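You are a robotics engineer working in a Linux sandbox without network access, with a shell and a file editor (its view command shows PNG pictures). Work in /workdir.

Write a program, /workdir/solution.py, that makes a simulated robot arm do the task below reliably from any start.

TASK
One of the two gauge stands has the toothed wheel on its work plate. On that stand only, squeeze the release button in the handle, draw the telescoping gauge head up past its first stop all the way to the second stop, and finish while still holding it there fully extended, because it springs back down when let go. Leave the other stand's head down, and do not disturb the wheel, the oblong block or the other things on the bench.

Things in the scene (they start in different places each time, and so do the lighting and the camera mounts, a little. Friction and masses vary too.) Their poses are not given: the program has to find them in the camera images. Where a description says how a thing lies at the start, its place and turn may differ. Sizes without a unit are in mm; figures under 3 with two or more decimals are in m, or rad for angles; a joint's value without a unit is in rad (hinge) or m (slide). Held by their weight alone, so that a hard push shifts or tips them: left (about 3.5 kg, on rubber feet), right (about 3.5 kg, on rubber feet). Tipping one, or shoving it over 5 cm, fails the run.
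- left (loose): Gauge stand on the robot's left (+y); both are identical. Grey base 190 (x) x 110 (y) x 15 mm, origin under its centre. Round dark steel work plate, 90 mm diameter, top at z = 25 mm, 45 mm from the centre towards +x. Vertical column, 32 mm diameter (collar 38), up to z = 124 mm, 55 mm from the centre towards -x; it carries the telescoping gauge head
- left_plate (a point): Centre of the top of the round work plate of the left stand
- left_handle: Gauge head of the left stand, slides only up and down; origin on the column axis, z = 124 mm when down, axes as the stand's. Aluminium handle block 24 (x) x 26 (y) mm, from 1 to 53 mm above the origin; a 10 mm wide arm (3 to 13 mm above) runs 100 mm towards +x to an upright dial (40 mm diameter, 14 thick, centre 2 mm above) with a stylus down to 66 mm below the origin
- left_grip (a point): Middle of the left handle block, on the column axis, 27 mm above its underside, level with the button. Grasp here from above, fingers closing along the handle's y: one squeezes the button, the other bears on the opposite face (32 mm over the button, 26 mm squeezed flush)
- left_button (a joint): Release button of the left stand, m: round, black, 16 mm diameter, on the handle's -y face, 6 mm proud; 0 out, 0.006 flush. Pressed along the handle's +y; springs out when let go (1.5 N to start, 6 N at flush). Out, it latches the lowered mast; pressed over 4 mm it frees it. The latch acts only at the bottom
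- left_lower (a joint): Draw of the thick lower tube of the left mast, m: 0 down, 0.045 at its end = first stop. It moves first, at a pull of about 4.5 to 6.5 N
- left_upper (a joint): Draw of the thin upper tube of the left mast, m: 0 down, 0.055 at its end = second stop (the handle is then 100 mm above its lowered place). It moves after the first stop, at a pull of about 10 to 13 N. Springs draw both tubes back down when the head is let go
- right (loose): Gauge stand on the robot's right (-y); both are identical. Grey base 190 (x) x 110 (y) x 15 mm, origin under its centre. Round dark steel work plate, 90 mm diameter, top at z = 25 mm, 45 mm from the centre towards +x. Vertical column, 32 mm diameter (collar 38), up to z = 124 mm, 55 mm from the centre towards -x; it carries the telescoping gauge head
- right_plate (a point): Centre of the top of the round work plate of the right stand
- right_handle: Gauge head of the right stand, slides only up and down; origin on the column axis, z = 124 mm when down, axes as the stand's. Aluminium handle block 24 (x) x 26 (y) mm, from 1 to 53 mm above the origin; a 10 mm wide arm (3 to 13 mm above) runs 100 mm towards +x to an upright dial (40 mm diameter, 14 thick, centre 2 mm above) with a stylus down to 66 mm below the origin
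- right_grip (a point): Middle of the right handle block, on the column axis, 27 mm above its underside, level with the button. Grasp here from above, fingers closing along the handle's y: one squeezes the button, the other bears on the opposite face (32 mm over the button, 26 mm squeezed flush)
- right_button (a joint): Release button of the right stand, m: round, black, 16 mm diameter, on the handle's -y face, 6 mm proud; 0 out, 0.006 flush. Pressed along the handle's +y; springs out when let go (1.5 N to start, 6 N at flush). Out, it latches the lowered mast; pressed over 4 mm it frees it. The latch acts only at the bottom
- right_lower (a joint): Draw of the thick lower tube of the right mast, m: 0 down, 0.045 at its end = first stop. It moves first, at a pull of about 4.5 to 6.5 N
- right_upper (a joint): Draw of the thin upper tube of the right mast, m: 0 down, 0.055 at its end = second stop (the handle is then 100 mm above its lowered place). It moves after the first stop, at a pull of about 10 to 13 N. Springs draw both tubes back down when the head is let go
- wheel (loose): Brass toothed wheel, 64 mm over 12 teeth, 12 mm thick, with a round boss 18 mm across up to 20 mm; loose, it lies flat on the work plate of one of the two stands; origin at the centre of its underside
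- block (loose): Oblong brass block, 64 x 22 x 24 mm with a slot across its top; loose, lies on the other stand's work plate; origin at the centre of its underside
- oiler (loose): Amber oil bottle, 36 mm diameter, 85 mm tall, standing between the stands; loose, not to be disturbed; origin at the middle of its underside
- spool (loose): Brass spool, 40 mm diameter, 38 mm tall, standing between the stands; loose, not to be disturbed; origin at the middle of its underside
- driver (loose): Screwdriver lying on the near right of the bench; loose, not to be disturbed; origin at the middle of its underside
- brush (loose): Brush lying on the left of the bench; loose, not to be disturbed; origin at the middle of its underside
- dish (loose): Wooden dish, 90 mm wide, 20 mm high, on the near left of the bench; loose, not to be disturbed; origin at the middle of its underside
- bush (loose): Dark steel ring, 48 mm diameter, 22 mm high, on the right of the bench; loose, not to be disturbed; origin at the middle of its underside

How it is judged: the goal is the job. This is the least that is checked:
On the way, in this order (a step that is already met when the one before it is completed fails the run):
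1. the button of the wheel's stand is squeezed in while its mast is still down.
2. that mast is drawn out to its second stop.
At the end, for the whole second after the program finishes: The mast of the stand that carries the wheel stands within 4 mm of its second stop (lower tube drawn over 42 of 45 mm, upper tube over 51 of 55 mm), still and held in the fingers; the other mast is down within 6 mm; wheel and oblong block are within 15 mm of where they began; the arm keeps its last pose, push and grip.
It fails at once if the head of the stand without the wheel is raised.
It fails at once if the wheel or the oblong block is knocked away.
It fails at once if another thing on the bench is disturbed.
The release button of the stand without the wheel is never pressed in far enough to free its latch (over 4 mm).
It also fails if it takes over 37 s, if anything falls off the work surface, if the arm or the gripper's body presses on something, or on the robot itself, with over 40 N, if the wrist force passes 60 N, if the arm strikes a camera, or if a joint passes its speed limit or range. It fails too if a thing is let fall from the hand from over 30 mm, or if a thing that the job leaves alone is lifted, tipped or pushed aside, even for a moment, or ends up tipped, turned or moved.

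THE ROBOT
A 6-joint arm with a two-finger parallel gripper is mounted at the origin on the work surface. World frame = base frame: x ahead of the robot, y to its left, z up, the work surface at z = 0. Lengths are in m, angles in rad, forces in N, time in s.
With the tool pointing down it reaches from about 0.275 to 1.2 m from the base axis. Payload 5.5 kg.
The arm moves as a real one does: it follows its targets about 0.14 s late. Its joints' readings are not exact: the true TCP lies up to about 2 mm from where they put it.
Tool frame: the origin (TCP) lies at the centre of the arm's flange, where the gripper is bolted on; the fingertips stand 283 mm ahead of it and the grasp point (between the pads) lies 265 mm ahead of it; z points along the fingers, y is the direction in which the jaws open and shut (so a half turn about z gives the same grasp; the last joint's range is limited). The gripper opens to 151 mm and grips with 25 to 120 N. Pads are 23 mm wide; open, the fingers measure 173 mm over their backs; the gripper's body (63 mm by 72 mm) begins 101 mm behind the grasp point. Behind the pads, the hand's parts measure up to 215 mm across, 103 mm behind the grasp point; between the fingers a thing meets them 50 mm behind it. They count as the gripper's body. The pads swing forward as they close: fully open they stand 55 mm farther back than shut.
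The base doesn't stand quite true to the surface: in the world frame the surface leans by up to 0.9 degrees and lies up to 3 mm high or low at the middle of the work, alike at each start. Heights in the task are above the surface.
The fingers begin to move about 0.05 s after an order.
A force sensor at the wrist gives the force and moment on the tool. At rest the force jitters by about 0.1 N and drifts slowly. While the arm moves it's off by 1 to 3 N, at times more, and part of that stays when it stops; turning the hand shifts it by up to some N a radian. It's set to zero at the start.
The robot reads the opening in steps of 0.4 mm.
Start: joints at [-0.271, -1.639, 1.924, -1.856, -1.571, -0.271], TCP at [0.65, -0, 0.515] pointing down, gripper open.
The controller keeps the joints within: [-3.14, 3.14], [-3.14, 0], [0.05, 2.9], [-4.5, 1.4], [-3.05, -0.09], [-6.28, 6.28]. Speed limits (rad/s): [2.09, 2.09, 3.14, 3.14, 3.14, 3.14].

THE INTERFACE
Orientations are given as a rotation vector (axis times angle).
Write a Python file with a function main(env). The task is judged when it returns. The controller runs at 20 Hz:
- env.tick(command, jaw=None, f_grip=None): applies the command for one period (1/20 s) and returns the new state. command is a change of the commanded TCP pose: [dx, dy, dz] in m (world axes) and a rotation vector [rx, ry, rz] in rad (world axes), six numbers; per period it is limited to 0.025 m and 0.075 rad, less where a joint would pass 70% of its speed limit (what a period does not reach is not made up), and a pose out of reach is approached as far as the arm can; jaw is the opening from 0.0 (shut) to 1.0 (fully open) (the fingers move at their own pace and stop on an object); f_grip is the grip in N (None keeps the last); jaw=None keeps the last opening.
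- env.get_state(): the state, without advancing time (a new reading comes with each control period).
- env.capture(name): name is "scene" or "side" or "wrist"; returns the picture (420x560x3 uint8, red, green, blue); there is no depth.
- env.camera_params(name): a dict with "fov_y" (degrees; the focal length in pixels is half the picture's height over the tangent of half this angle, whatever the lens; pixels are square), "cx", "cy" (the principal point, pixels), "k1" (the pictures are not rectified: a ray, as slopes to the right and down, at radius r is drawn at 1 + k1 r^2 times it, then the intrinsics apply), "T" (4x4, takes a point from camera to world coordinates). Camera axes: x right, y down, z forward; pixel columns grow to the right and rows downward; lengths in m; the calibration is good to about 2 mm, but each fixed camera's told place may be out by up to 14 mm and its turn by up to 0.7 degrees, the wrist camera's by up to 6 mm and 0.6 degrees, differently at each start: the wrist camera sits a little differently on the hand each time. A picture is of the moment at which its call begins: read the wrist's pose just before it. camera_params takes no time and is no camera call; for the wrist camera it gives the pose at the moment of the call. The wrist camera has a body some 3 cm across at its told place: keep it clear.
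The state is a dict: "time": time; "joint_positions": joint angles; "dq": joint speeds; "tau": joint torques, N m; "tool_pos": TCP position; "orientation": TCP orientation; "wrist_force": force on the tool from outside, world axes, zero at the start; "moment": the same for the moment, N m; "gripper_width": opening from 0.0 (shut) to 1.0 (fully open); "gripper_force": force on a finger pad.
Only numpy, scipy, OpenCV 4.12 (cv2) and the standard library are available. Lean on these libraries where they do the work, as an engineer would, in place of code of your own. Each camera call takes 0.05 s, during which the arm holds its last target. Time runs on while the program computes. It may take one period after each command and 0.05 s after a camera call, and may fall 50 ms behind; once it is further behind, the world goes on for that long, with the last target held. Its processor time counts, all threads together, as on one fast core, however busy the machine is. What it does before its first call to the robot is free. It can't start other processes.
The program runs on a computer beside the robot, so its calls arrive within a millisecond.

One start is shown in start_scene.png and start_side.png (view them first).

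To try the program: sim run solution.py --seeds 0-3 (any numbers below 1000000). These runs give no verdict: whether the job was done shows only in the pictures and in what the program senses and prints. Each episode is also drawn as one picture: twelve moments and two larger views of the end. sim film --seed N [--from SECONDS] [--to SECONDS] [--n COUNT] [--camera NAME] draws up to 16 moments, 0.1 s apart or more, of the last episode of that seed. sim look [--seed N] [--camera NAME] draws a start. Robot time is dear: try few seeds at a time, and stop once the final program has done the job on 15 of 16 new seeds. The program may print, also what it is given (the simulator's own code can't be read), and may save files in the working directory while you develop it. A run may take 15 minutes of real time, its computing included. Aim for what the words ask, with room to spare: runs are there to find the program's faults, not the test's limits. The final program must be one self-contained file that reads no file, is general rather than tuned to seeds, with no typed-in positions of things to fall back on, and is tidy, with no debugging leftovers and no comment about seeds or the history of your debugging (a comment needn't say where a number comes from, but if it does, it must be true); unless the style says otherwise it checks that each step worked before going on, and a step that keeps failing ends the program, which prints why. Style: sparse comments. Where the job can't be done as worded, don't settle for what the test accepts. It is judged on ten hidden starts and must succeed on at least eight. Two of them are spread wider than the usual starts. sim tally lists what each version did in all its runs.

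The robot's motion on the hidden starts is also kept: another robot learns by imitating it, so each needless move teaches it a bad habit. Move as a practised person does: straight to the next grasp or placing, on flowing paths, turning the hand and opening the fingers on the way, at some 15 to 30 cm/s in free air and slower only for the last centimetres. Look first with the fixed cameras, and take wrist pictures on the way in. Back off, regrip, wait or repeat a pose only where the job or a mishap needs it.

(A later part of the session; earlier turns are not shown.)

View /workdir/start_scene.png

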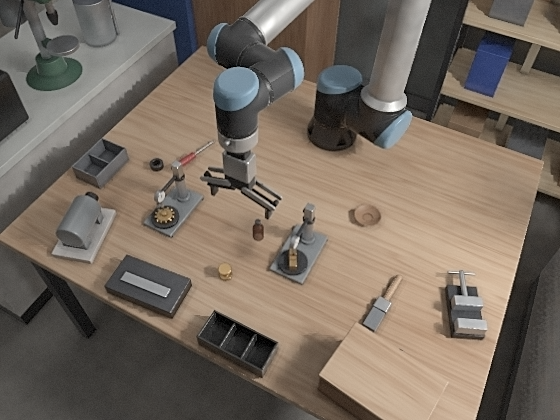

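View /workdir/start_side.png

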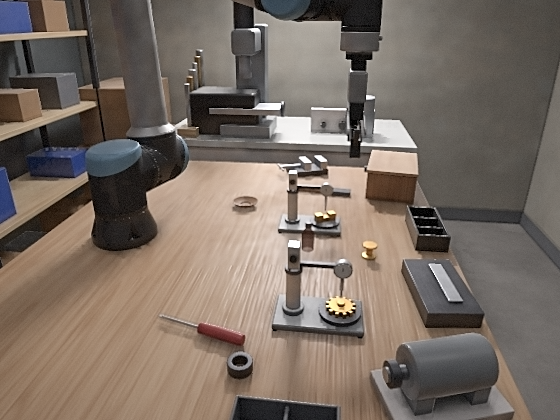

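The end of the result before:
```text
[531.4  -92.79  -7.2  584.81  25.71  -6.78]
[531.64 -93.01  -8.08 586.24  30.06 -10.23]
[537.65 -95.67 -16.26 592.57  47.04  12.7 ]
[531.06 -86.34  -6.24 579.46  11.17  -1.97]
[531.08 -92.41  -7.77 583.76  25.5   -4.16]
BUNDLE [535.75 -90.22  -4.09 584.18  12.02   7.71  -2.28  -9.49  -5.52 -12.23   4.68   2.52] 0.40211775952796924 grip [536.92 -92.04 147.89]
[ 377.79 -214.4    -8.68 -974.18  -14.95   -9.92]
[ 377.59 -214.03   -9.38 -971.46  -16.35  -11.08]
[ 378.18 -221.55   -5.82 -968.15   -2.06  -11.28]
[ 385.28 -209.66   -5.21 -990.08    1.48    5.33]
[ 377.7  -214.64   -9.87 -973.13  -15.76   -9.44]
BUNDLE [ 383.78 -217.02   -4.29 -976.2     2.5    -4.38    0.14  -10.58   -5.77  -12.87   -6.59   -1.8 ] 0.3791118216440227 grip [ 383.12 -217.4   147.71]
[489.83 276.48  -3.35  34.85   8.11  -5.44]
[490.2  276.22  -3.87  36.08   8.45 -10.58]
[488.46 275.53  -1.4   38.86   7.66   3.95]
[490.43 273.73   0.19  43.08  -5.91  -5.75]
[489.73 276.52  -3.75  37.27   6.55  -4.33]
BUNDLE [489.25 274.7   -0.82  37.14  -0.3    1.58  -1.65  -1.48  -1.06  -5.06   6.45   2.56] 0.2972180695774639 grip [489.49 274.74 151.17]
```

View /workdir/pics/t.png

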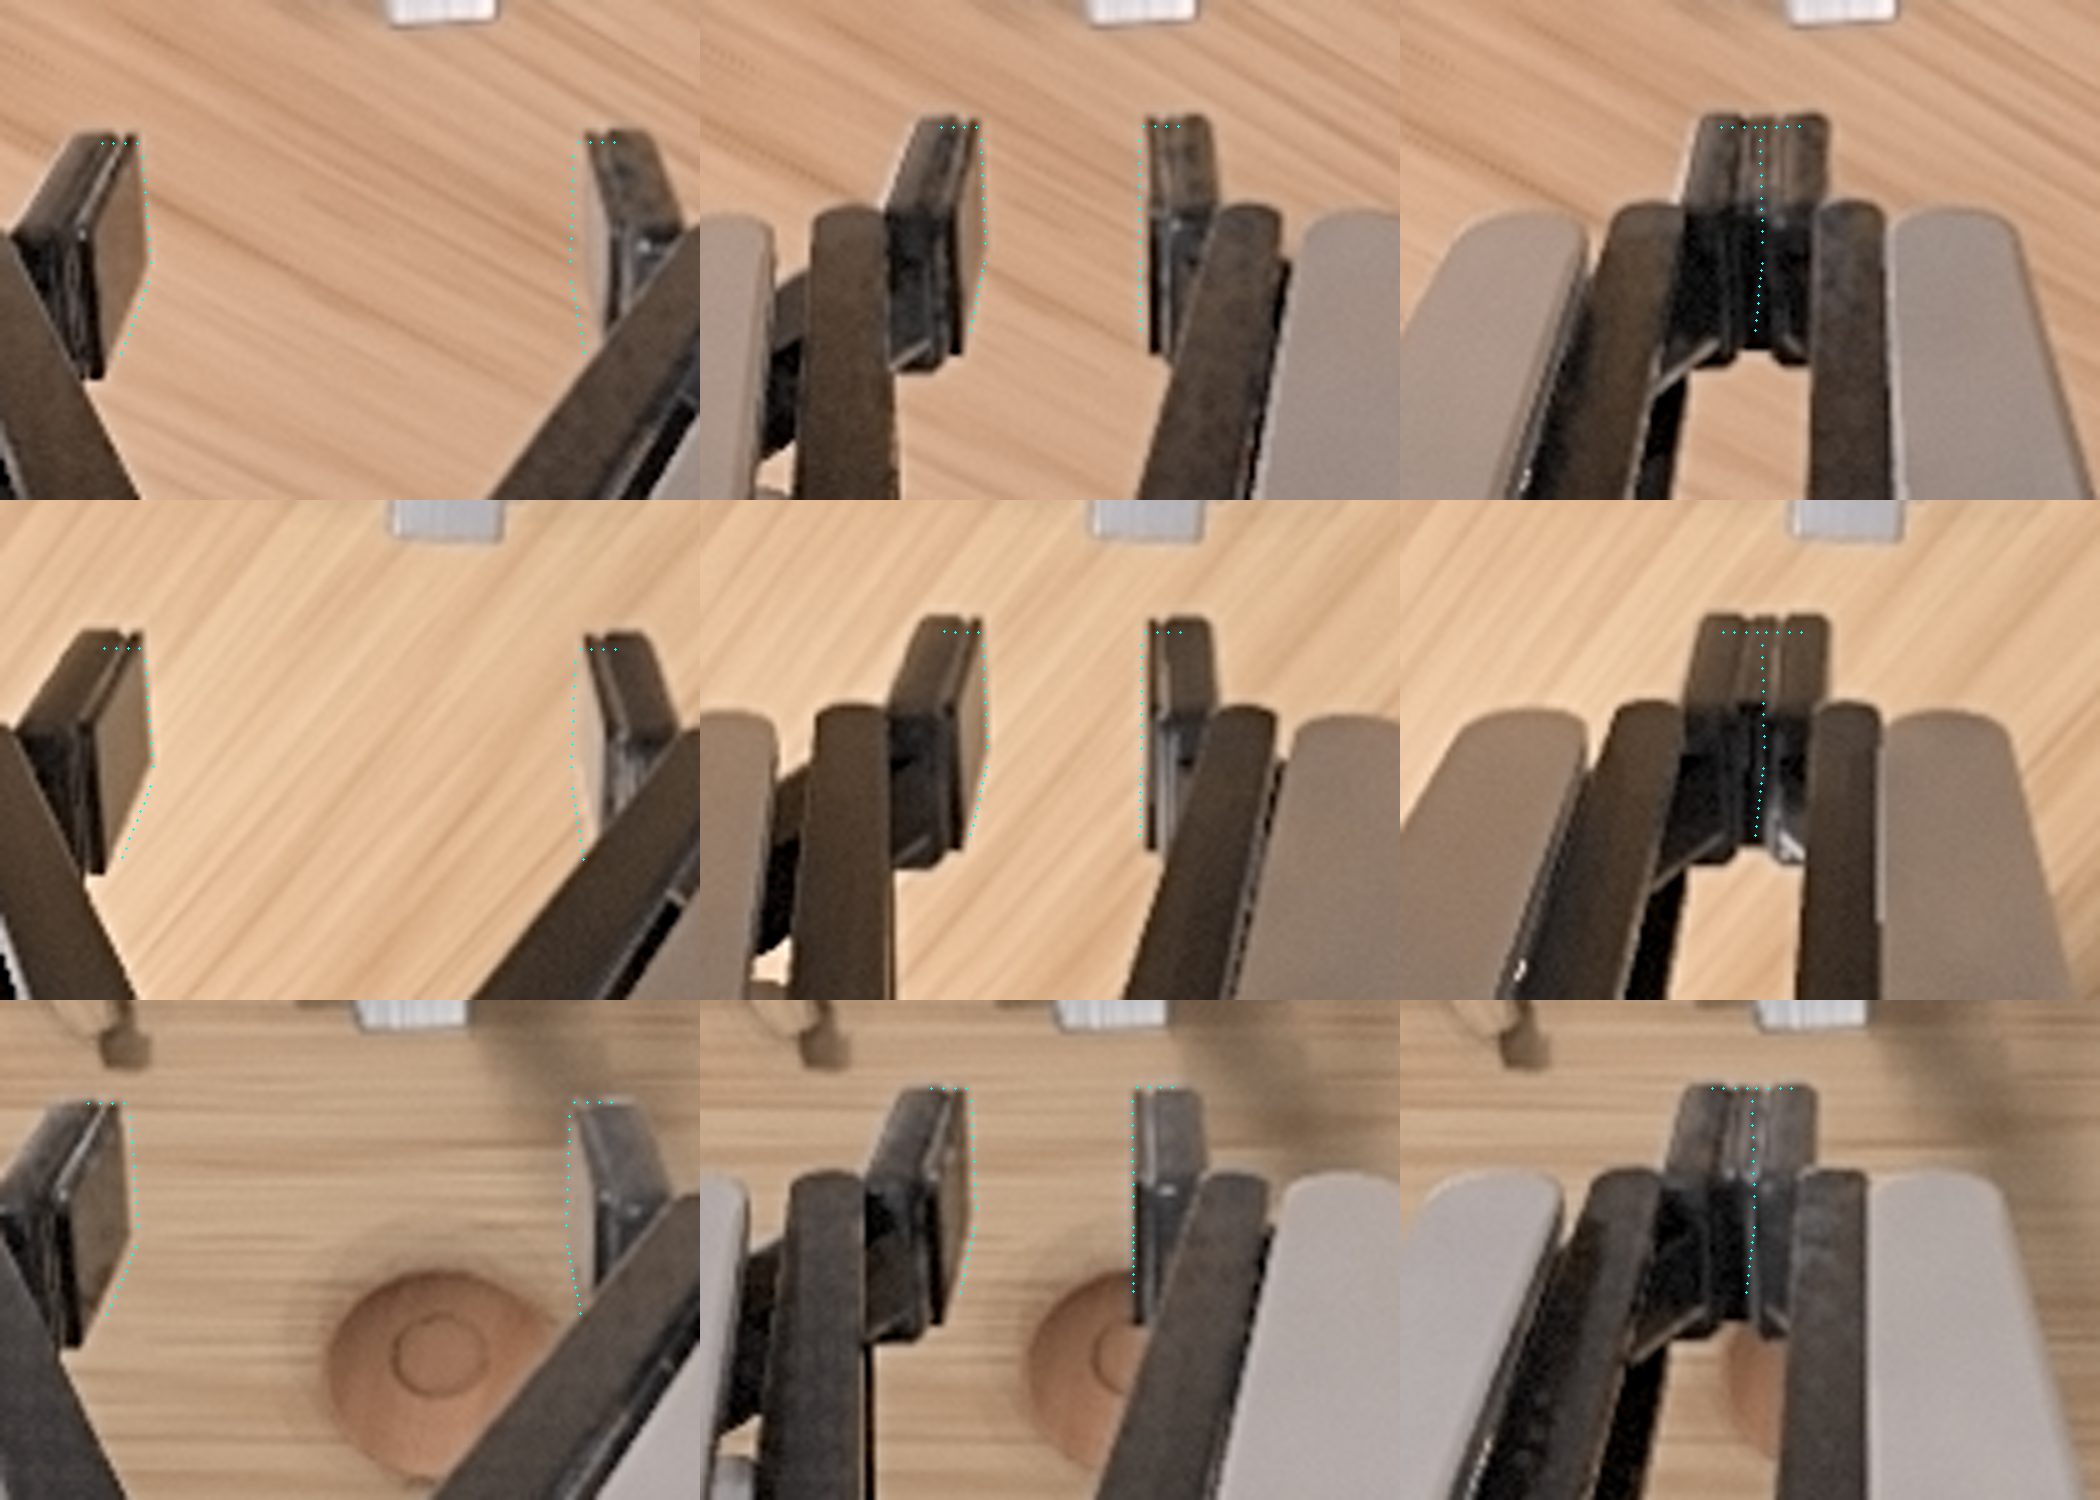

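```bash
cd /workdir; cat > solution.py <<'E'
"""Draw the gauge head of the stand with the toothed wheel up to its second stop and hold it."""
import cv2
import numpy as np
from scipy.optimize import least_squares
from scipy.spatial.transform import Rotation

cv2.setNumThreads(1)

DT = 0.05

# Stand frame: axes as the stand's, origin on the bench under the column.
PLATE = np.array([0.100, 0.0, 0.0])
GRIP = np.array([0.0, 0.0, 0.152])
BASE = ((-0.040, -0.055, 0.003), (0.150, 0.055, 0.015))
HANDLE = ((-0.012, -0.013, 0.125), (0.012, 0.013, 0.177))
DIAL_ARM = ((0.012, -0.005, 0.127), (0.083, 0.005, 0.137))
DIAL = ((0.079, -0.009, 0.105), (0.121, 0.009, 0.147))
COLUMN = ((-0.019, -0.019, 0.015), (0.019, 0.019, 0.124))
BUTTON = ((-0.009, -0.020, 0.142), (0.009, -0.013, 0.161))
PLATE_RADIUS, PLATE_TOP, WHEEL_TOP = 0.045, 0.025, 0.037
HANDLE_WIDTH = 0.026
STROKE = 0.100

# Tool frame; the fingertip figures hold at the approach opening.
JAW_SPAN = 0.151
GRASP_DEPTH = 0.265
APPROACH_OPENING = 0.068
TIP_X, TIP_INNER, TIP_OUTER, TIP_Z = 0.0115, 0.0350, 0.0445, 0.276
HAND = [((-0.016, 0.029, 0.0), (0.018, 0.052, 0.282)),
        ((-0.016, -0.052, 0.0), (0.018, -0.029, 0.282)),
        ((-0.020, 0.020, 0.0), (0.022, 0.075, 0.240)),
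        ((-0.020, -0.075, 0.0), (0.022, -0.020, 0.240)),
        ((-0.030, -0.060, 0.0), (0.022, 0.060, 0.165))]
GRIP_FORCE = 60.0

CELL = 0.005
YAWS = np.radians(np.arange(-180, 180, 7.5))
TOOTHED = 0.45


class Failure(Exception):
    pass


def rot_z(angle):
    return Rotation.from_rotvec([0, 0, angle]).as_matrix()


def wrap(angle):
    return (angle + np.pi) % (2 * np.pi) - np.pi


def pose(position, rotvec):
    T = np.eye(4)
    T[:3, :3], T[:3, 3] = Rotation.from_rotvec(rotvec).as_matrix(), position
    return T


def apply(T, points):
    return points @ T[:3, :3].T + T[:3, 3]


class View:
    """A picture with its camera model and the tool pose at that moment."""

    def __init__(self, env, name):
        state, params = env.get_state(), env.camera_params(name)
        self.image = env.capture(name)
        self.smooth = cv2.GaussianBlur(self.image.astype(np.float32), (0, 0), 0.7)
        self.tool = pose(state["tool_pos"], state["orientation"])
        self.T = np.array(params["T"])
        self.focal = len(self.image) / 2 / np.tan(np.radians(params["fov_y"]) / 2)
        self.centre = np.array([params["cx"], params["cy"]])
        self.k1 = params["k1"]

    def project(self, points, mount=np.eye(4)):
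        T = self.T @ mount
        local = (points - T[:3, 3]) @ T[:3, :3]
        ray = np.clip(local[..., :2] / np.maximum(local[..., 2:], 1e-3), -1.5, 1.5)
        return ray * (1 + self.k1 * (ray ** 2).sum(-1, keepdims=True)) * self.focal + self.centre

    def contains(self, pixels):
        return ((pixels > 1) & (pixels < np.array(self.image.shape[1::-1]) - 2)).all(-1)

    def from_above(self, xs, ys, z):
        """The picture resampled on a level grid, and which cells it covers."""
        x, y = np.meshgrid(xs, ys, indexing="ij")
        pixels = self.project(np.dstack([x, y, np.full_like(x, z)])).astype(np.float32)
        rgb = cv2.remap(self.image, pixels, None, cv2.INTER_CUBIC)
        return rgb.astype(np.float32), self.contains(pixels)

    def sample(self, pixels):
        return cv2.remap(self.smooth, pixels.astype(np.float32), None, cv2.INTER_CUBIC,
                         borderMode=cv2.BORDER_REPLICATE)


# ---- Finding the stands and the wheel ----

def base_template(yaw):
    """Grey base against the bench around it, centred on the work plate."""
    k = np.arange(-34, 35) * CELL
    u, v = np.meshgrid(k, k, indexing="ij")
    local = np.dstack([u, v]) @ rot_z(yaw)[:2, :2] + PLATE[:2]
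    outside = np.maximum(BASE[0][:2] - local, local - BASE[1][:2]).max(-1)
    base = (outside < 0) & (np.hypot(u, v) > 0.038)
    bench = (outside > 0.003) & (outside < 0.018)
    return (base / base.sum() - 0.8 * bench / bench.sum()).astype(np.float32)


TEMPLATES = np.array([base_template(yaw) for yaw in YAWS])


def stand_scores(view, xs, ys, templates):
    """Evidence for a grey base with brass on its plate, by yaw and plate position."""
    rgb, seen = view.from_above(xs, ys, 0.012)
    r, g, b = cv2.split(np.log(rgb + 8))
    grey = np.clip((0.8 - (r - b) / np.median((r - b)[seen])) / 0.4, 0, 1) * seen
    rgb, seen = view.from_above(xs, ys, WHEEL_TOP)
    r, g, b = cv2.split(np.log(rgb + 8))
    yellow = 2 * g - r - b
    brass = np.clip((yellow - np.median(yellow[seen]) - 0.02) / 0.06, 0, 1) * seen
    weight = 0.3 + 1.4 * np.minimum(cv2.GaussianBlur(brass, (0, 0), 0.015 / CELL), 0.5)
    return np.array([cv2.filter2D(grey, -1, t, borderType=cv2.BORDER_CONSTANT) * weight
                     for t in templates])


def toothiness(view, plate):
    """Best correlation with a ring of twelve teeth near a plate's centre."""
    k = np.arange(-40, 41) * 0.0015
    rgb, _ = view.from_above(plate[0] + k, plate[1] + k, WHEEL_TOP)
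    tone = np.log(rgb[..., 0] + rgb[..., 1] + 30)
    u, v = np.meshgrid(k[18:-18], k[18:-18], indexing="ij")
    ring = (abs(np.hypot(u, v) - 0.0285) < 0.003).astype(np.float32)
    phase = 12 * np.arctan2(v, u).astype(np.float32)
    parts = [cv2.matchTemplate(tone, wave, cv2.TM_CCOEFF_NORMED, mask=ring)
             for wave in (np.cos(phase), np.sin(phase))]
    return float(np.nan_to_num(np.hypot(*parts), posinf=0).max())


def peak(array):
    return np.unravel_index(array.argmax(), array.shape)


def find_wheel_stand(views):
    """Rough column position and yaw of the stand that carries the wheel."""
    xs, ys = np.arange(0.25, 1.0, CELL), np.arange(-0.6, 0.6, CELL)
    scores = [stand_scores(view, xs, ys, TEMPLATES) for view in views]
    # The cameras may disagree by centimetres on where a stand is.
    slack = np.ones((9, 9), np.uint8)
    total = sum(np.array([cv2.dilate(layer, slack) for layer in s]) + 0.05 * s for s in scores)
    stands = []
    for _ in range(2):
        a, i, j = peak(total)
        if total[a, i, j] < 0.7:
            raise Failure("the fixed cameras do not show two stands")
        away = np.hypot(*np.meshgrid(xs - xs[i], ys - ys[j], indexing="ij"))
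        total[:, away < 0.11] = 0
        nearby = [s[a] * (away < 0.03) for s in scores]
        plates = [(xs[m], ys[n], 0.0) for m, n in map(peak, nearby)]
        plate = np.average(plates, axis=0, weights=[s.max() ** 2 for s in nearby])
        teeth = max(map(toothiness, views, plates))
        stands.append((teeth, plate - rot_z(YAWS[a]) @ PLATE, YAWS[a]))
    return max(stands, key=lambda stand: stand[0])[1:]


# ---- Fitting edges in the wrist pictures; an edge point is a row of place and direction ----

def segment(a, b, step):
    a, b = np.array(a), np.array(b)
    length = np.linalg.norm(b - a)
    t = np.linspace(0.1, 0.9, max(3, int(length / step)))[:, None]
    return np.hstack([a + t * (b - a), np.tile((b - a) / length, (len(t), 1))])


def top_edges(box, step):
    (x0, y0, _), (x1, y1, z) = box
    corners = [(x0, y0, z), (x1, y0, z), (x1, y1, z), (x0, y1, z)]
    return np.vstack([segment(corners[i - 1], corners[i], step) for i in range(4)])


def plate_edges():
    a = np.linspace(0, 2 * np.pi, 40, endpoint=False)
    radial = np.c_[np.cos(a), np.sin(a), np.zeros_like(a)]
    return np.hstack([PLATE + (0, 0, PLATE_TOP) + PLATE_RADIUS * radial,
                      np.cross((0, 0, 1), radial)])


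def fingertip_edges(y0, y1):
    back = TIP_Z - 0.022
    corners = [(TIP_X, y0, back), (TIP_X, y0, TIP_Z), (TIP_X, y1, TIP_Z), (TIP_X, y1, back)]
    return np.vstack([segment(corners[i], corners[i + 1], step)
                      for i, step in enumerate((0.002, 0.001, 0.002))])


STAND_EDGES = np.vstack([top_edges(BASE, 0.006), top_edges(HANDLE, 0.002),
                         top_edges(DIAL_ARM, 0.005), plate_edges()])
FINGER_EDGES = np.vstack([fingertip_edges(-TIP_OUTER, -TIP_INNER),
                          fingertip_edges(TIP_INNER, TIP_OUTER)])


def place_edges(T, edges):
    return np.hstack([apply(T, edges[:, :3]), edges[:, 3:] @ T[:3, :3].T])


def hidden(points, eye, T, boxes):
    """Which points are hidden from the eye by boxes given in the frame T."""
    inverse = np.linalg.inv(T)
    points = apply(inverse, points)
    t = (np.array(boxes)[:, :, None] - points) / (apply(inverse, eye) - points + 1e-12)
    enter, leave = t.min(1).max(-1), t.max(1).min(-1)
    return ((leave > enter) & (leave > 0.002)).any(0)


def project_edges(view, edges, mount):
    pixels = view.project(edges[:, :3], mount)
    along = view.project(edges[:, :3] + 1e-3 * edges[:, 3:], mount) - pixels
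    return pixels, along[:, ::-1] * (1, -1) / np.linalg.norm(along, axis=1, keepdims=True)


def snap(view, points, pixels, normals, reach):
    """Pair model points with the best picture edge along their normals."""
    offsets = np.arange(-reach - 1, reach + 1.01, 0.25)
    profile = view.sample(pixels[:, None] + offsets[:, None] * normals[:, None])
    slope = np.linalg.norm(profile[:, 4:] - profile[:, :-4], axis=2)
    inner, offsets = slope[:, 1:-1], offsets[3:-3]
    crest = inner * ((inner >= slope[:, 2:]) & (inner > slope[:, :-2]) & (inner > 8))
    best = (np.sqrt(crest) * np.exp(-0.5 * (offsets / reach) ** 2)).argmax(1)
    found = crest.any(1) & view.contains(pixels)
    return points[found], (pixels + offsets[best, None] * normals)[found], normals[found]


class StandTracker:
    """Fits the stand's pose and the wrist camera's mounting error together.

    The fingertips, seen in the same pictures, pin the camera to the hand. Unknowns: stand
    position, lean (2) and yaw; camera shift and turn.
    """

    PRIOR = np.array([np.inf, np.inf, 0.002, 0.003, 0.003, np.inf] + [0.004] * 3 + [0.006] * 3)

    def __init__(self, column, yaw):
        self.x = np.r_[column, 0, 0, yaw, np.zeros(6)]
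        self.shots = []

    @staticmethod
    def frames(x):
        stand = pose(x[:3], (x[3], x[4], 0)) @ pose((0, 0, 0), (0, 0, x[5]))
        return stand, pose(x[6:9], x[9:])

    def grasp(self):
        """TCP position and yaw that put the pads on the button."""
        return np.r_[apply(self.frames(self.x)[0], GRIP) + (0, 0, GRASP_DEPTH), self.x[5]]

    def residuals(self, x, shots):
        stand, mount = self.frames(x)
        errors = [((view.project(apply(T, points), mount) - pixels) * normals).sum(1)
                  for view, *matches in shots
                  for T, (points, pixels, normals) in zip((view.tool, stand), matches)]
        return np.concatenate(errors + [x / self.PRIOR])

    def solve(self, x, shots, scale):
        return least_squares(self.residuals, x, args=(shots,), loss="soft_l1", f_scale=scale,
                             x_scale=1e-3, ftol=1e-4, max_nfev=8).x

    def visible(self, x, camera, tool):
        stand, mount = self.frames(x)
        points, eye = apply(stand, STAND_EDGES[:, :3]), (camera @ mount)[:3, 3]
        return ~(hidden(points, eye, stand, [HANDLE, DIAL_ARM, DIAL, COLUMN, BUTTON])
                 | hidden(points, eye, tool, HAND))

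    def match_fingers(self, view):
        edges = place_edges(view.tool, FINGER_EDGES)
        pixels, normals = project_edges(view, edges, self.frames(self.x)[1])
        if not self.shots:
            shifts = np.mgrid[-16:17, -16:17].reshape(2, -1, 1).transpose(1, 2, 0)
            outer, inner = (np.log(view.sample(pixels + shifts + side * normals).mean(2) + 30)
                            for side in (1.2, -1.2))
            pixels = pixels + shifts[np.clip(outer - inner, -0.4, 0.4).mean(1).argmax()]
        return snap(view, FINGER_EDGES[:, :3], pixels, normals, 2)

    def match_stand(self, view, x, reach):
        stand, mount = self.frames(x)
        pixels, normals = project_edges(view, place_edges(stand, STAND_EDGES), mount)
        pixels[~self.visible(x, view.T, view.tool)] = -1
        return snap(view, STAND_EDGES[:, :3], pixels, normals, reach)

    def search(self, view):
        """The estimate moved to where the base template fits this picture best."""
        x = self.x.copy()
        plate = x[:3] + rot_z(x[5]) @ PLATE
        k = np.arange(-45, 46) * CELL
        near = abs(wrap(YAWS - x[5])) < 0.45
        scores = stand_scores(view, plate[0] + k, plate[1] + k, TEMPLATES[near])
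        a, i, j = peak(scores * (np.hypot(k[:, None], k) < 0.05))
        x[5] += wrap(YAWS[near][a] - x[5])
        x[:3] = plate + (k[i], k[j], 0) - rot_z(x[5]) @ PLATE
        return x

    def absorb(self, view):
        """Take in a picture if it fits; a generator, so that the arm can move meanwhile."""
        x, fingers = self.x, self.match_fingers(view)
        if not self.shots:
            x = self.search(view)
            yield
            for reach in (8, 6):
                x = self.solve(x, [(view, fingers, self.match_stand(view, x, reach))], reach / 6)
            yield
        for reach in (4, 3):
            x = self.solve(x, [(view, fingers, self.match_stand(view, x, reach))], reach / 6)
        yield
        shot = (view, fingers, self.match_stand(view, x, 2))
        x = self.solve(x, self.shots[-1:] + [shot], 0.3)
        if self.convincing(x, shot):
            self.x = x
            self.shots.append(shot)

    def convincing(self, x, shot):
        view, (finger_points, *_), (stand_points, *_) = shot
        close = abs(self.residuals(x, [shot])[:-len(x)]) < 1.2
        fingers, stand = np.split(close, [len(finger_points)])
        handle = stand[stand_points[:, 2] > GRIP[2]]
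        teeth = toothiness(view, apply(self.frames(x)[0], PLATE))
        return fingers.sum() >= 30 and stand.sum() >= 110 and handle.sum() >= 22 and teeth > TOOTHED


# ---- Motion ----

class Arm:
    """Keeps the commanded pose as position and yaw, with the tool pointing down."""

    def __init__(self, env):
        self.env = env
        self.state = env.get_state()
        ahead = Rotation.from_rotvec(self.state["orientation"]).apply([1, 0, 0])
        self.target = np.r_[self.state["tool_pos"], np.arctan2(ahead[1], ahead[0])]

    def step(self, target, opening=None):
        dx, dy, dz, turn = target - self.target
        jaw = None if opening is None else opening / JAW_SPAN
        self.state = self.env.tick([dx, dy, dz, 0, 0, turn], jaw, GRIP_FORCE)
        self.target = target.copy()

    @property
    def force(self):
        return np.array(self.state["wrist_force"])

    @property
    def opening(self):
        return self.state["gripper_width"] * JAW_SPAN

    @property
    def height(self):
        return self.state["tool_pos"][2]


def swoop(start, goal, u):
    """A curve that leaves level, turning the hand, and arrives straight down."""
    across = 1 - (1 - u) ** 3
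    return start + (goal - start) * np.stack([across, across, u ** 3, across], axis=-1)


def approach(arm, tracker):
    """Sweep down astride the handle, correcting the aim from wrist pictures on the way."""
    start, goal = arm.target.copy(), tracker.grasp()
    us = np.linspace(0, 1, 200)
    path = swoop(start, goal, us)
    lengths = np.linalg.norm(np.diff(path, axis=0) * (1, 1, 1, 0.22), axis=1)
    arc = np.r_[0, np.cumsum(lengths)]
    off_axis = np.linalg.norm((path - goal)[:, :2], axis=1)
    first_look = arc[np.argmax(off_axis < 0.015)]
    # The fingertips stay above the handle until a wrist picture has confirmed it.
    gate = arc[np.argmax(path[:, 2] < goal[2] + 0.048)]
    done, speed, looks, work = 0.0, 0.0, 0, None
    while done < arc[-1] or work or abs(tracker.grasp() - goal)[:3].max() > 0.0005:
        ready = done >= first_look and abs(arm.opening - APPROACH_OPENING) < 0.0006
        if work is None and ready and len(tracker.shots) < 2 and done < arc[-1] - 0.02:
            if looks == 8 and not tracker.shots:
                raise Failure("the wrist camera does not confirm the stand with the wheel")
            work = tracker.absorb(View(arm.env, "wrist"))
            looks += 1
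        if work and next(work, "finished"):
            work = None
        end = arc[-1] if tracker.shots else gate
        speed = min(speed + 0.7 * DT, 0.28, np.sqrt(2 * 0.25 * (end - done)))
        done = min(done + speed * DT, end)
        goal += 0.4 * (tracker.grasp() - goal)
        arm.step(swoop(start, goal, np.interp(done, arc, us)), APPROACH_OPENING)


def main(env):
    tracker = StandTracker(*find_wheel_stand([View(env, "scene"), View(env, "side")]))
    arm = Arm(env)
    approach(arm, tracker)
    for _ in range(4): arm.step(arm.target)
    for _ in range(25): arm.step(arm.target, 0)
    f0=arm.force; z0=arm.target.copy()
    for u in np.linspace(0,1,25):
        arm.step(z0+[0,0,.096*(3*u*u-2*u**3),0])
        if np.linalg.norm(arm.force-f0)>22: return
    for _ in range(30):
        arm.step(arm.target+[0,0,.0003,0])
        if np.linalg.norm(arm.force-f0)>18: break
    for _ in range(20): arm.step(arm.target)
E
cat > wrap.txt <<'E'

import pickle, time as _t
_main=main
class _Env:
    def __init__(s,e): s.e=e; s.log=[]; s.pics=[]; s.t=_t.process_time()
    def get_state(s): return s.e.get_state()
    def camera_params(s,n): return s.e.camera_params(n)
    def capture(s,n):
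        st,p=s.e.get_state(),s.e.camera_params(n); im=s.e.capture(n); s.pics.append((n,im,p,st)); s.t=_t.process_time(); return im
    def tick(s,c,j=None,f=None):
        dt=_t.process_time()-s.t; st=s.e.tick(c,j,f); s.log.append((c,j,f,st,dt)); s.t=_t.process_time(); return st
def main(env):
    e=_Env(env)
    try: _main(e)
    finally:
        n=len(e.log)
        for _ in range(20): e.tick([0]*6)
        pickle.dump((e.log,e.pics,n),open('data/last.pkl','wb'))
E
cat > run.sh <<'E'
cat solution.py wrap.txt > dev.py
for s in "$@"; do sim run dev.py --seeds $s | grep -v '^1 run'; mv data/last.pkl data/r$s.pkl; done
E
cat > show.py <<'E'
import pickle,sys,numpy as np
from scipy.spatial.transform import Rotation as R
np.set_printoptions(precision=1,suppress=True,linewidth=200,floatmode='fixed',sign=' ')
log,pics,n=pickle.load(open(f'data/r{sys.argv[1]}.pkl','rb'))
print([(p[0],round(p[3]['time'],2)) for p in pics])
for i,(c,j,f,s,dt) in enumerate(log):
    if i>n+3 and i%5: continue
    M=R.from_rotvec(s['orientation']).as_matrix()*[1,-1,-1]
    print('%.2f'%s['time'],'*' if i>=n else ' ',np.array(c)[[0,1,2,5]]*1e3,s['tool_pos']*1e3,'F',s['wrist_force']@M,'w %.1f g %.1f cpu %d'%(s['gripper_width']*151,s['gripper_force'],dt*1e3))
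E
cat > off.py <<'E'
import pickle,sys,time,cv2,numpy as np
from solution import *
np.set_printoptions(precision=1,suppress=True,linewidth=200)
class F:
    def __init__(s,im,p,st): s.get_state=lambda:st; s.camera_params=lambda n:p; s.capture=lambda n:im
def run(fixed,wr,tag):
    c,y=find_wheel_stand([View(F(*f),'') for f in fixed]);T=StandTracker(c,y);print(tag,'coarse',T.grasp()*1e3);ims=[]
    oc=T.convincing
    def conv(x,shot):
        view,f,st=shot;close=abs(T.residuals(x,[shot])[:-12])<1.2;a,b=np.split(close,[len(f[0])]);S,M=T.frames(x)
        print('   f',a.sum(),'s',b.sum(),'h',b[st[0][:,2]>.15].sum(),'teeth %.2f'%toothiness(view,apply(S,PLATE)),end=' ')
        K=3;x0,y0=185,20;im=cv2.resize(view.image[y0:290,x0:350,::-1],None,fx=K,fy=K,interpolation=cv2.INTER_CUBIC)
        for uv in(view.project(apply(S,st[0]),M),view.project(apply(view.tool,FINGER_EDGES[:,:3]),M)):
            for u in uv: cv2.circle(im,tuple(np.round((u-[x0,y0]+.5)*K-.5).astype(int).tolist()),1,(0,255,0),-1)
        ims.append(im);r=oc(x,shot);print(r,end=' ');return r
    T.convincing=conv
    for w in wr:
        ts=[];t=time.process_time()
        for _ in T.absorb(View(F(*w),'')): ts.append(time.process_time()-t);t=time.process_time()
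        ts.append(time.process_time()-t);print(T.grasp()*1e3,T.x[3:5]*1e3,T.x[6:]*1e3,(np.array(ts)*1e3).astype(int))
    return ims
if __name__=='__main__':
    ims=[]
    for a in sys.argv[1:]:
        d=pickle.load(open(f'data/{a}.pkl','rb'))
        if a[0]=='p': ims+=run([(*d[n],d['state']) for n in('scene','side')],d['shots'][:3],a)
        else: ims+=run([p[1:] for p in d[1][:2]],[p[1:] for p in d[1][2:]],a)
    while len(ims)%4: ims.append(ims[0]*0)
    cv2.imwrite('pics/t.png',np.vstack([np.hstack(ims[i:i+4]) for i in range(0,len(ims),4)]))
E
python3 off.py p0 p2 p12
```

View /workdir/pics/t.png

```text
Traceback (most recent call last):
  File "/workdir/off.py", line 26, in <module>
    if a[0]=='p': ims+=run([(*d[n],d['state']) for n in('scene','side')],d['shots'][:3],a)
                                   ~^^^^^^^^^
KeyError: 'state'
```

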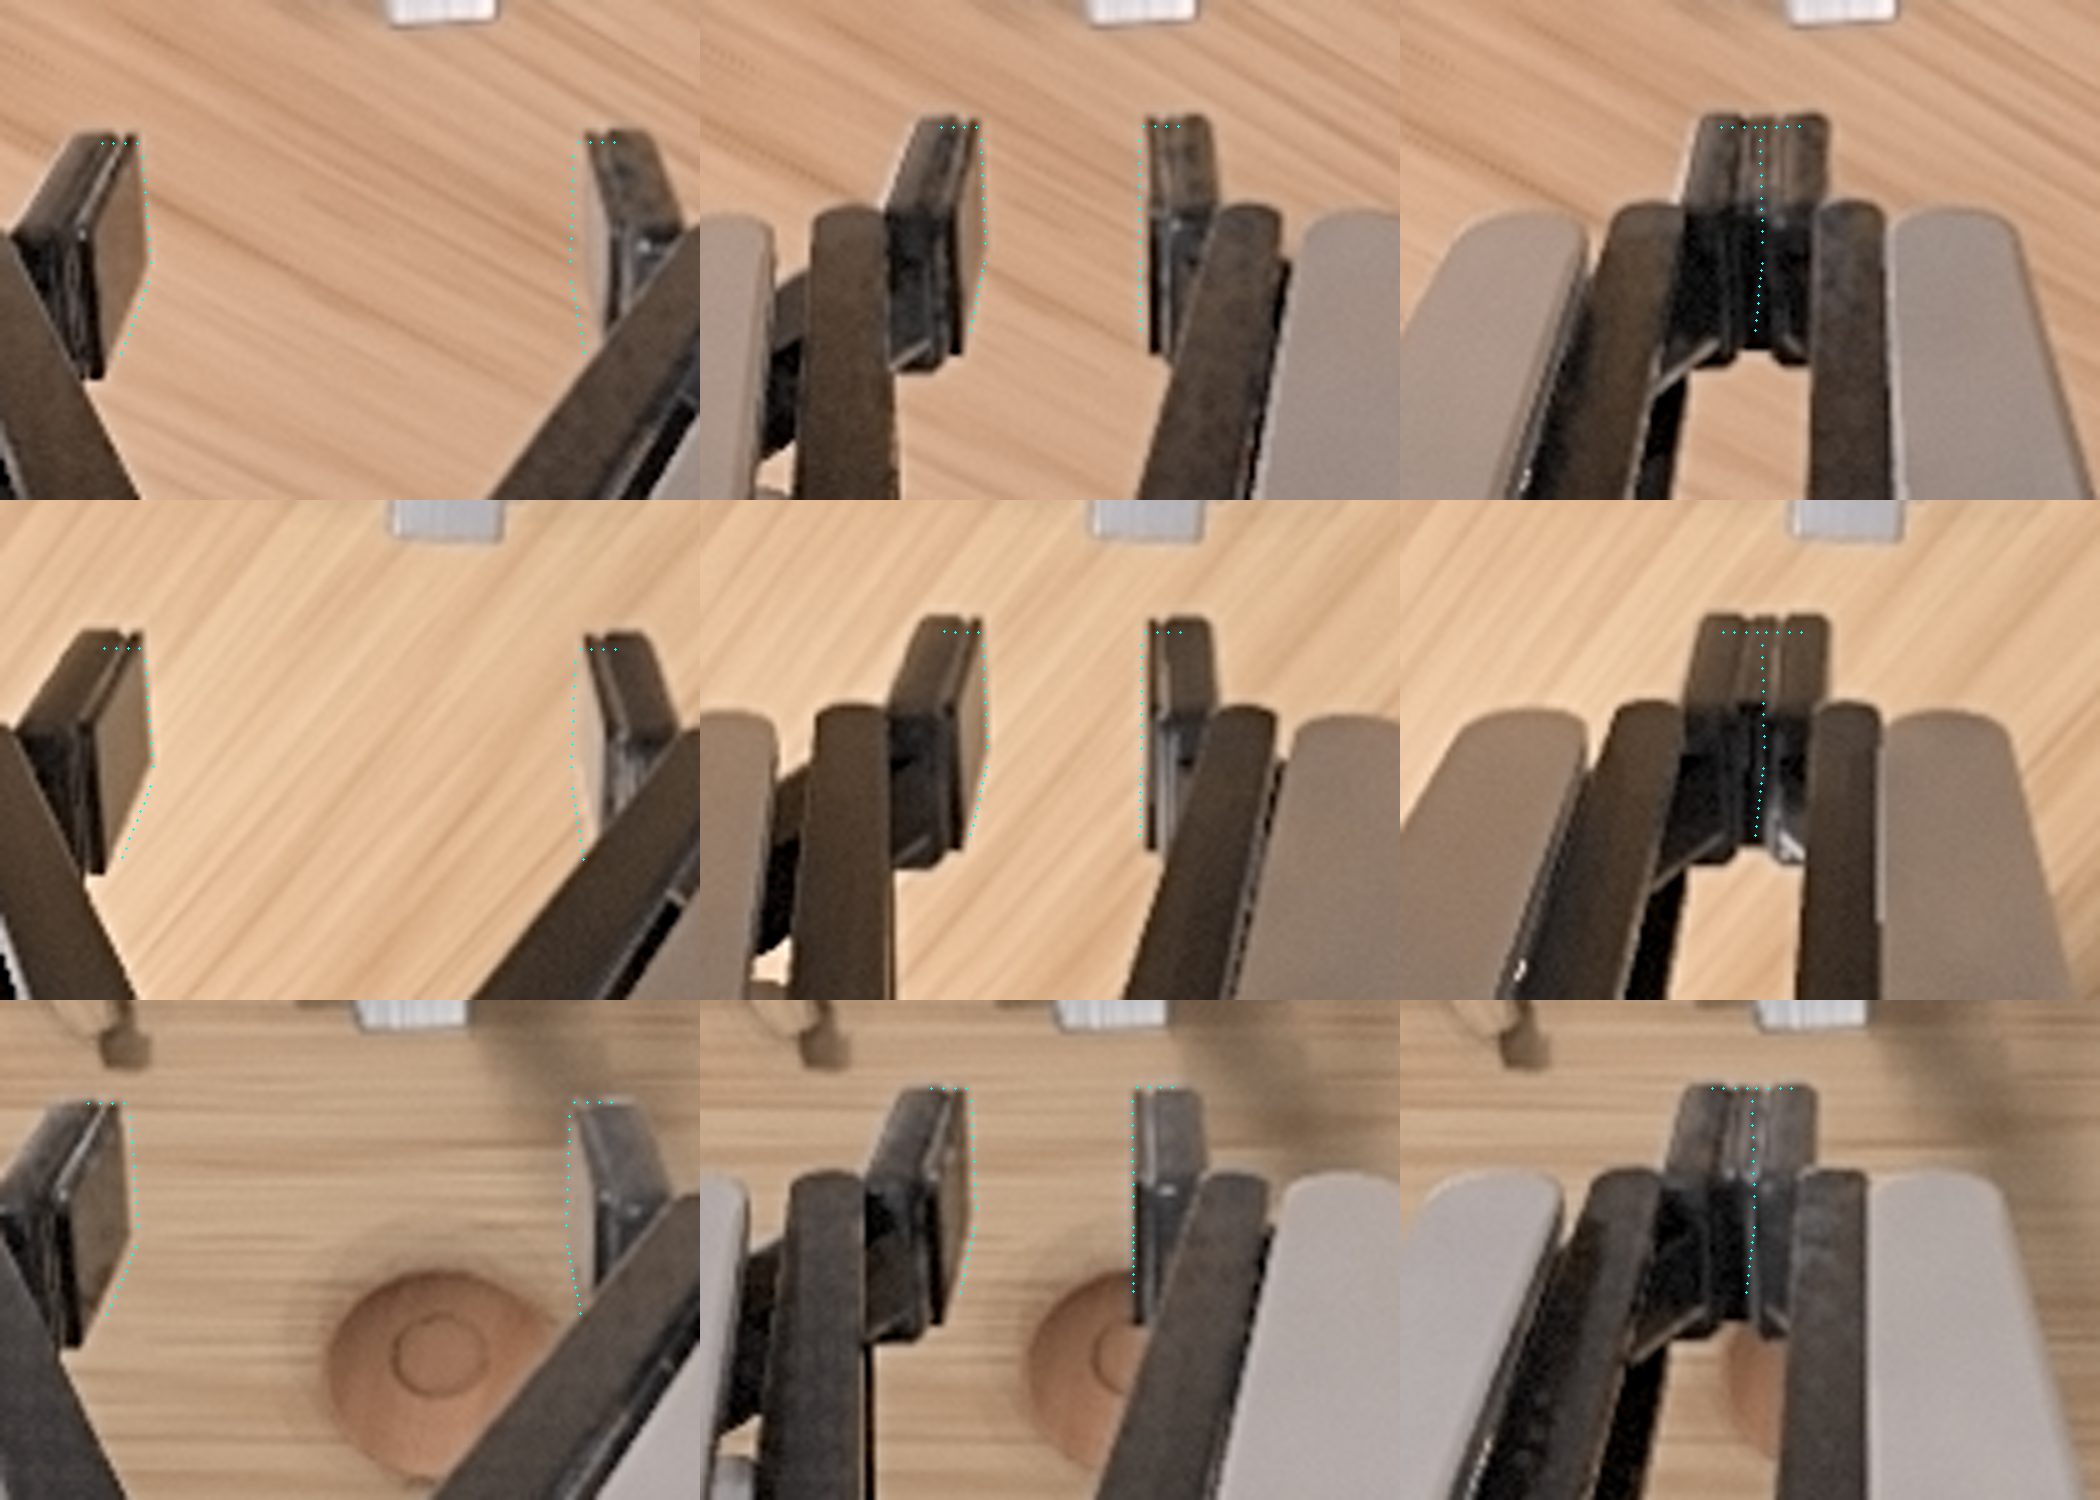

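```bash
cd /workdir; sed -i "s/d\['state'\]/d['shots'][0][2]/" off.py
python3 - <<'E'
s=open('solution.py').read()
s=s.replace("return np.concatenate(errors + [x / self.PRIOR])","return np.concatenate(errors)")
s=s.replace('''        return least_squares(self.residuals, x, args=(shots,), loss="soft_l1", f_scale=scale,
                             x_scale=1e-3, ftol=1e-4, max_nfev=8).x
''','''        def cost(x):
            return np.r_[scale * np.arcsinh(self.residuals(x, shots) / scale), x / self.PRIOR]

        return least_squares(cost, x, ftol=1e-3, max_nfev=6).x
''').replace("[shot])[:-len(x)])","[shot]))").replace("reach / 6","reach / 4").replace("[shot], 0.3)","[shot], 0.6)")
open('solution.py','w').write(s)
E
sed -i 's/\[:-12\]//' off.py; python3 off.py p0 p2 p12
```

View /workdir/pics/t.png

```text
p0 coarse [521.  -85.  417.  523.6]
   f 48 s 163 h 20 teeth 0.78 False [521.  -85.  417.  523.6] [0. 0.] [0. 0. 0. 0. 0. 0.] [14 18  9 15]
   f 59 s 181 h 38 teeth 0.79 True [536.2 -92.4 414.4 581.1] [4.1 0.1] [-4.1 -6.  -3.4 -3.8 10.4  6.6] [15 16 10 16]
   f 60 s 174 h 33 teeth 0.78 True [535.5 -93.  412.9 581.1] [ 6.4 -1. ] [-4.1 -6.9 -3.2 -7.6 10.6  7. ] [13 20]
p2 coarse [ 392.8 -208.   417.  -916.3]
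   f 52 s 133 h 23 teeth 0.72 True [ 380.3 -216.7  415.7 -970.4] [-0.   0.1] [-0.9 -4.5  0.   2.9 -0.6 -1.5] [15 15 11 15]
   f 54 s 170 h 47 teeth 0.78 True [ 382.8 -218.3  418.2 -965.8] [-1.6 -1.3] [-2.  -4.3 -3.6  4.7  2.  -9.6] [16 22]
   f 62 s 178 h 45 teeth 0.78 True [ 381.3 -215.9  412.6 -975.1] [-2.5 -2.8] [-0.9 -7.4 -4.2 -9.5 -2.2 -0.7] [14 17]
p12 coarse [488.9 282.2 417.    0. ]
   f 51 s 119 h 0 teeth 0.61 False [488.9 282.2 417.    0. ] [0. 0.] [0. 0. 0. 0. 0. 0.] [14 13 11 14]
   f 53 s 196 h 43 teeth 0.76 True [490.2 274.8 415.1  34.8] [ 1.7 -0.8] [-1.1 -1.4 -0.7 -2.   4.9  2.9] [14 12  9 14]
   f 52 s 194 h 43 teeth 0.73 True [489.8 274.9 414.5  36.1] [ 2.2 -1.6] [-1.4 -1.6 -0.1 -2.8  5.1  1.7] [12 16]
```

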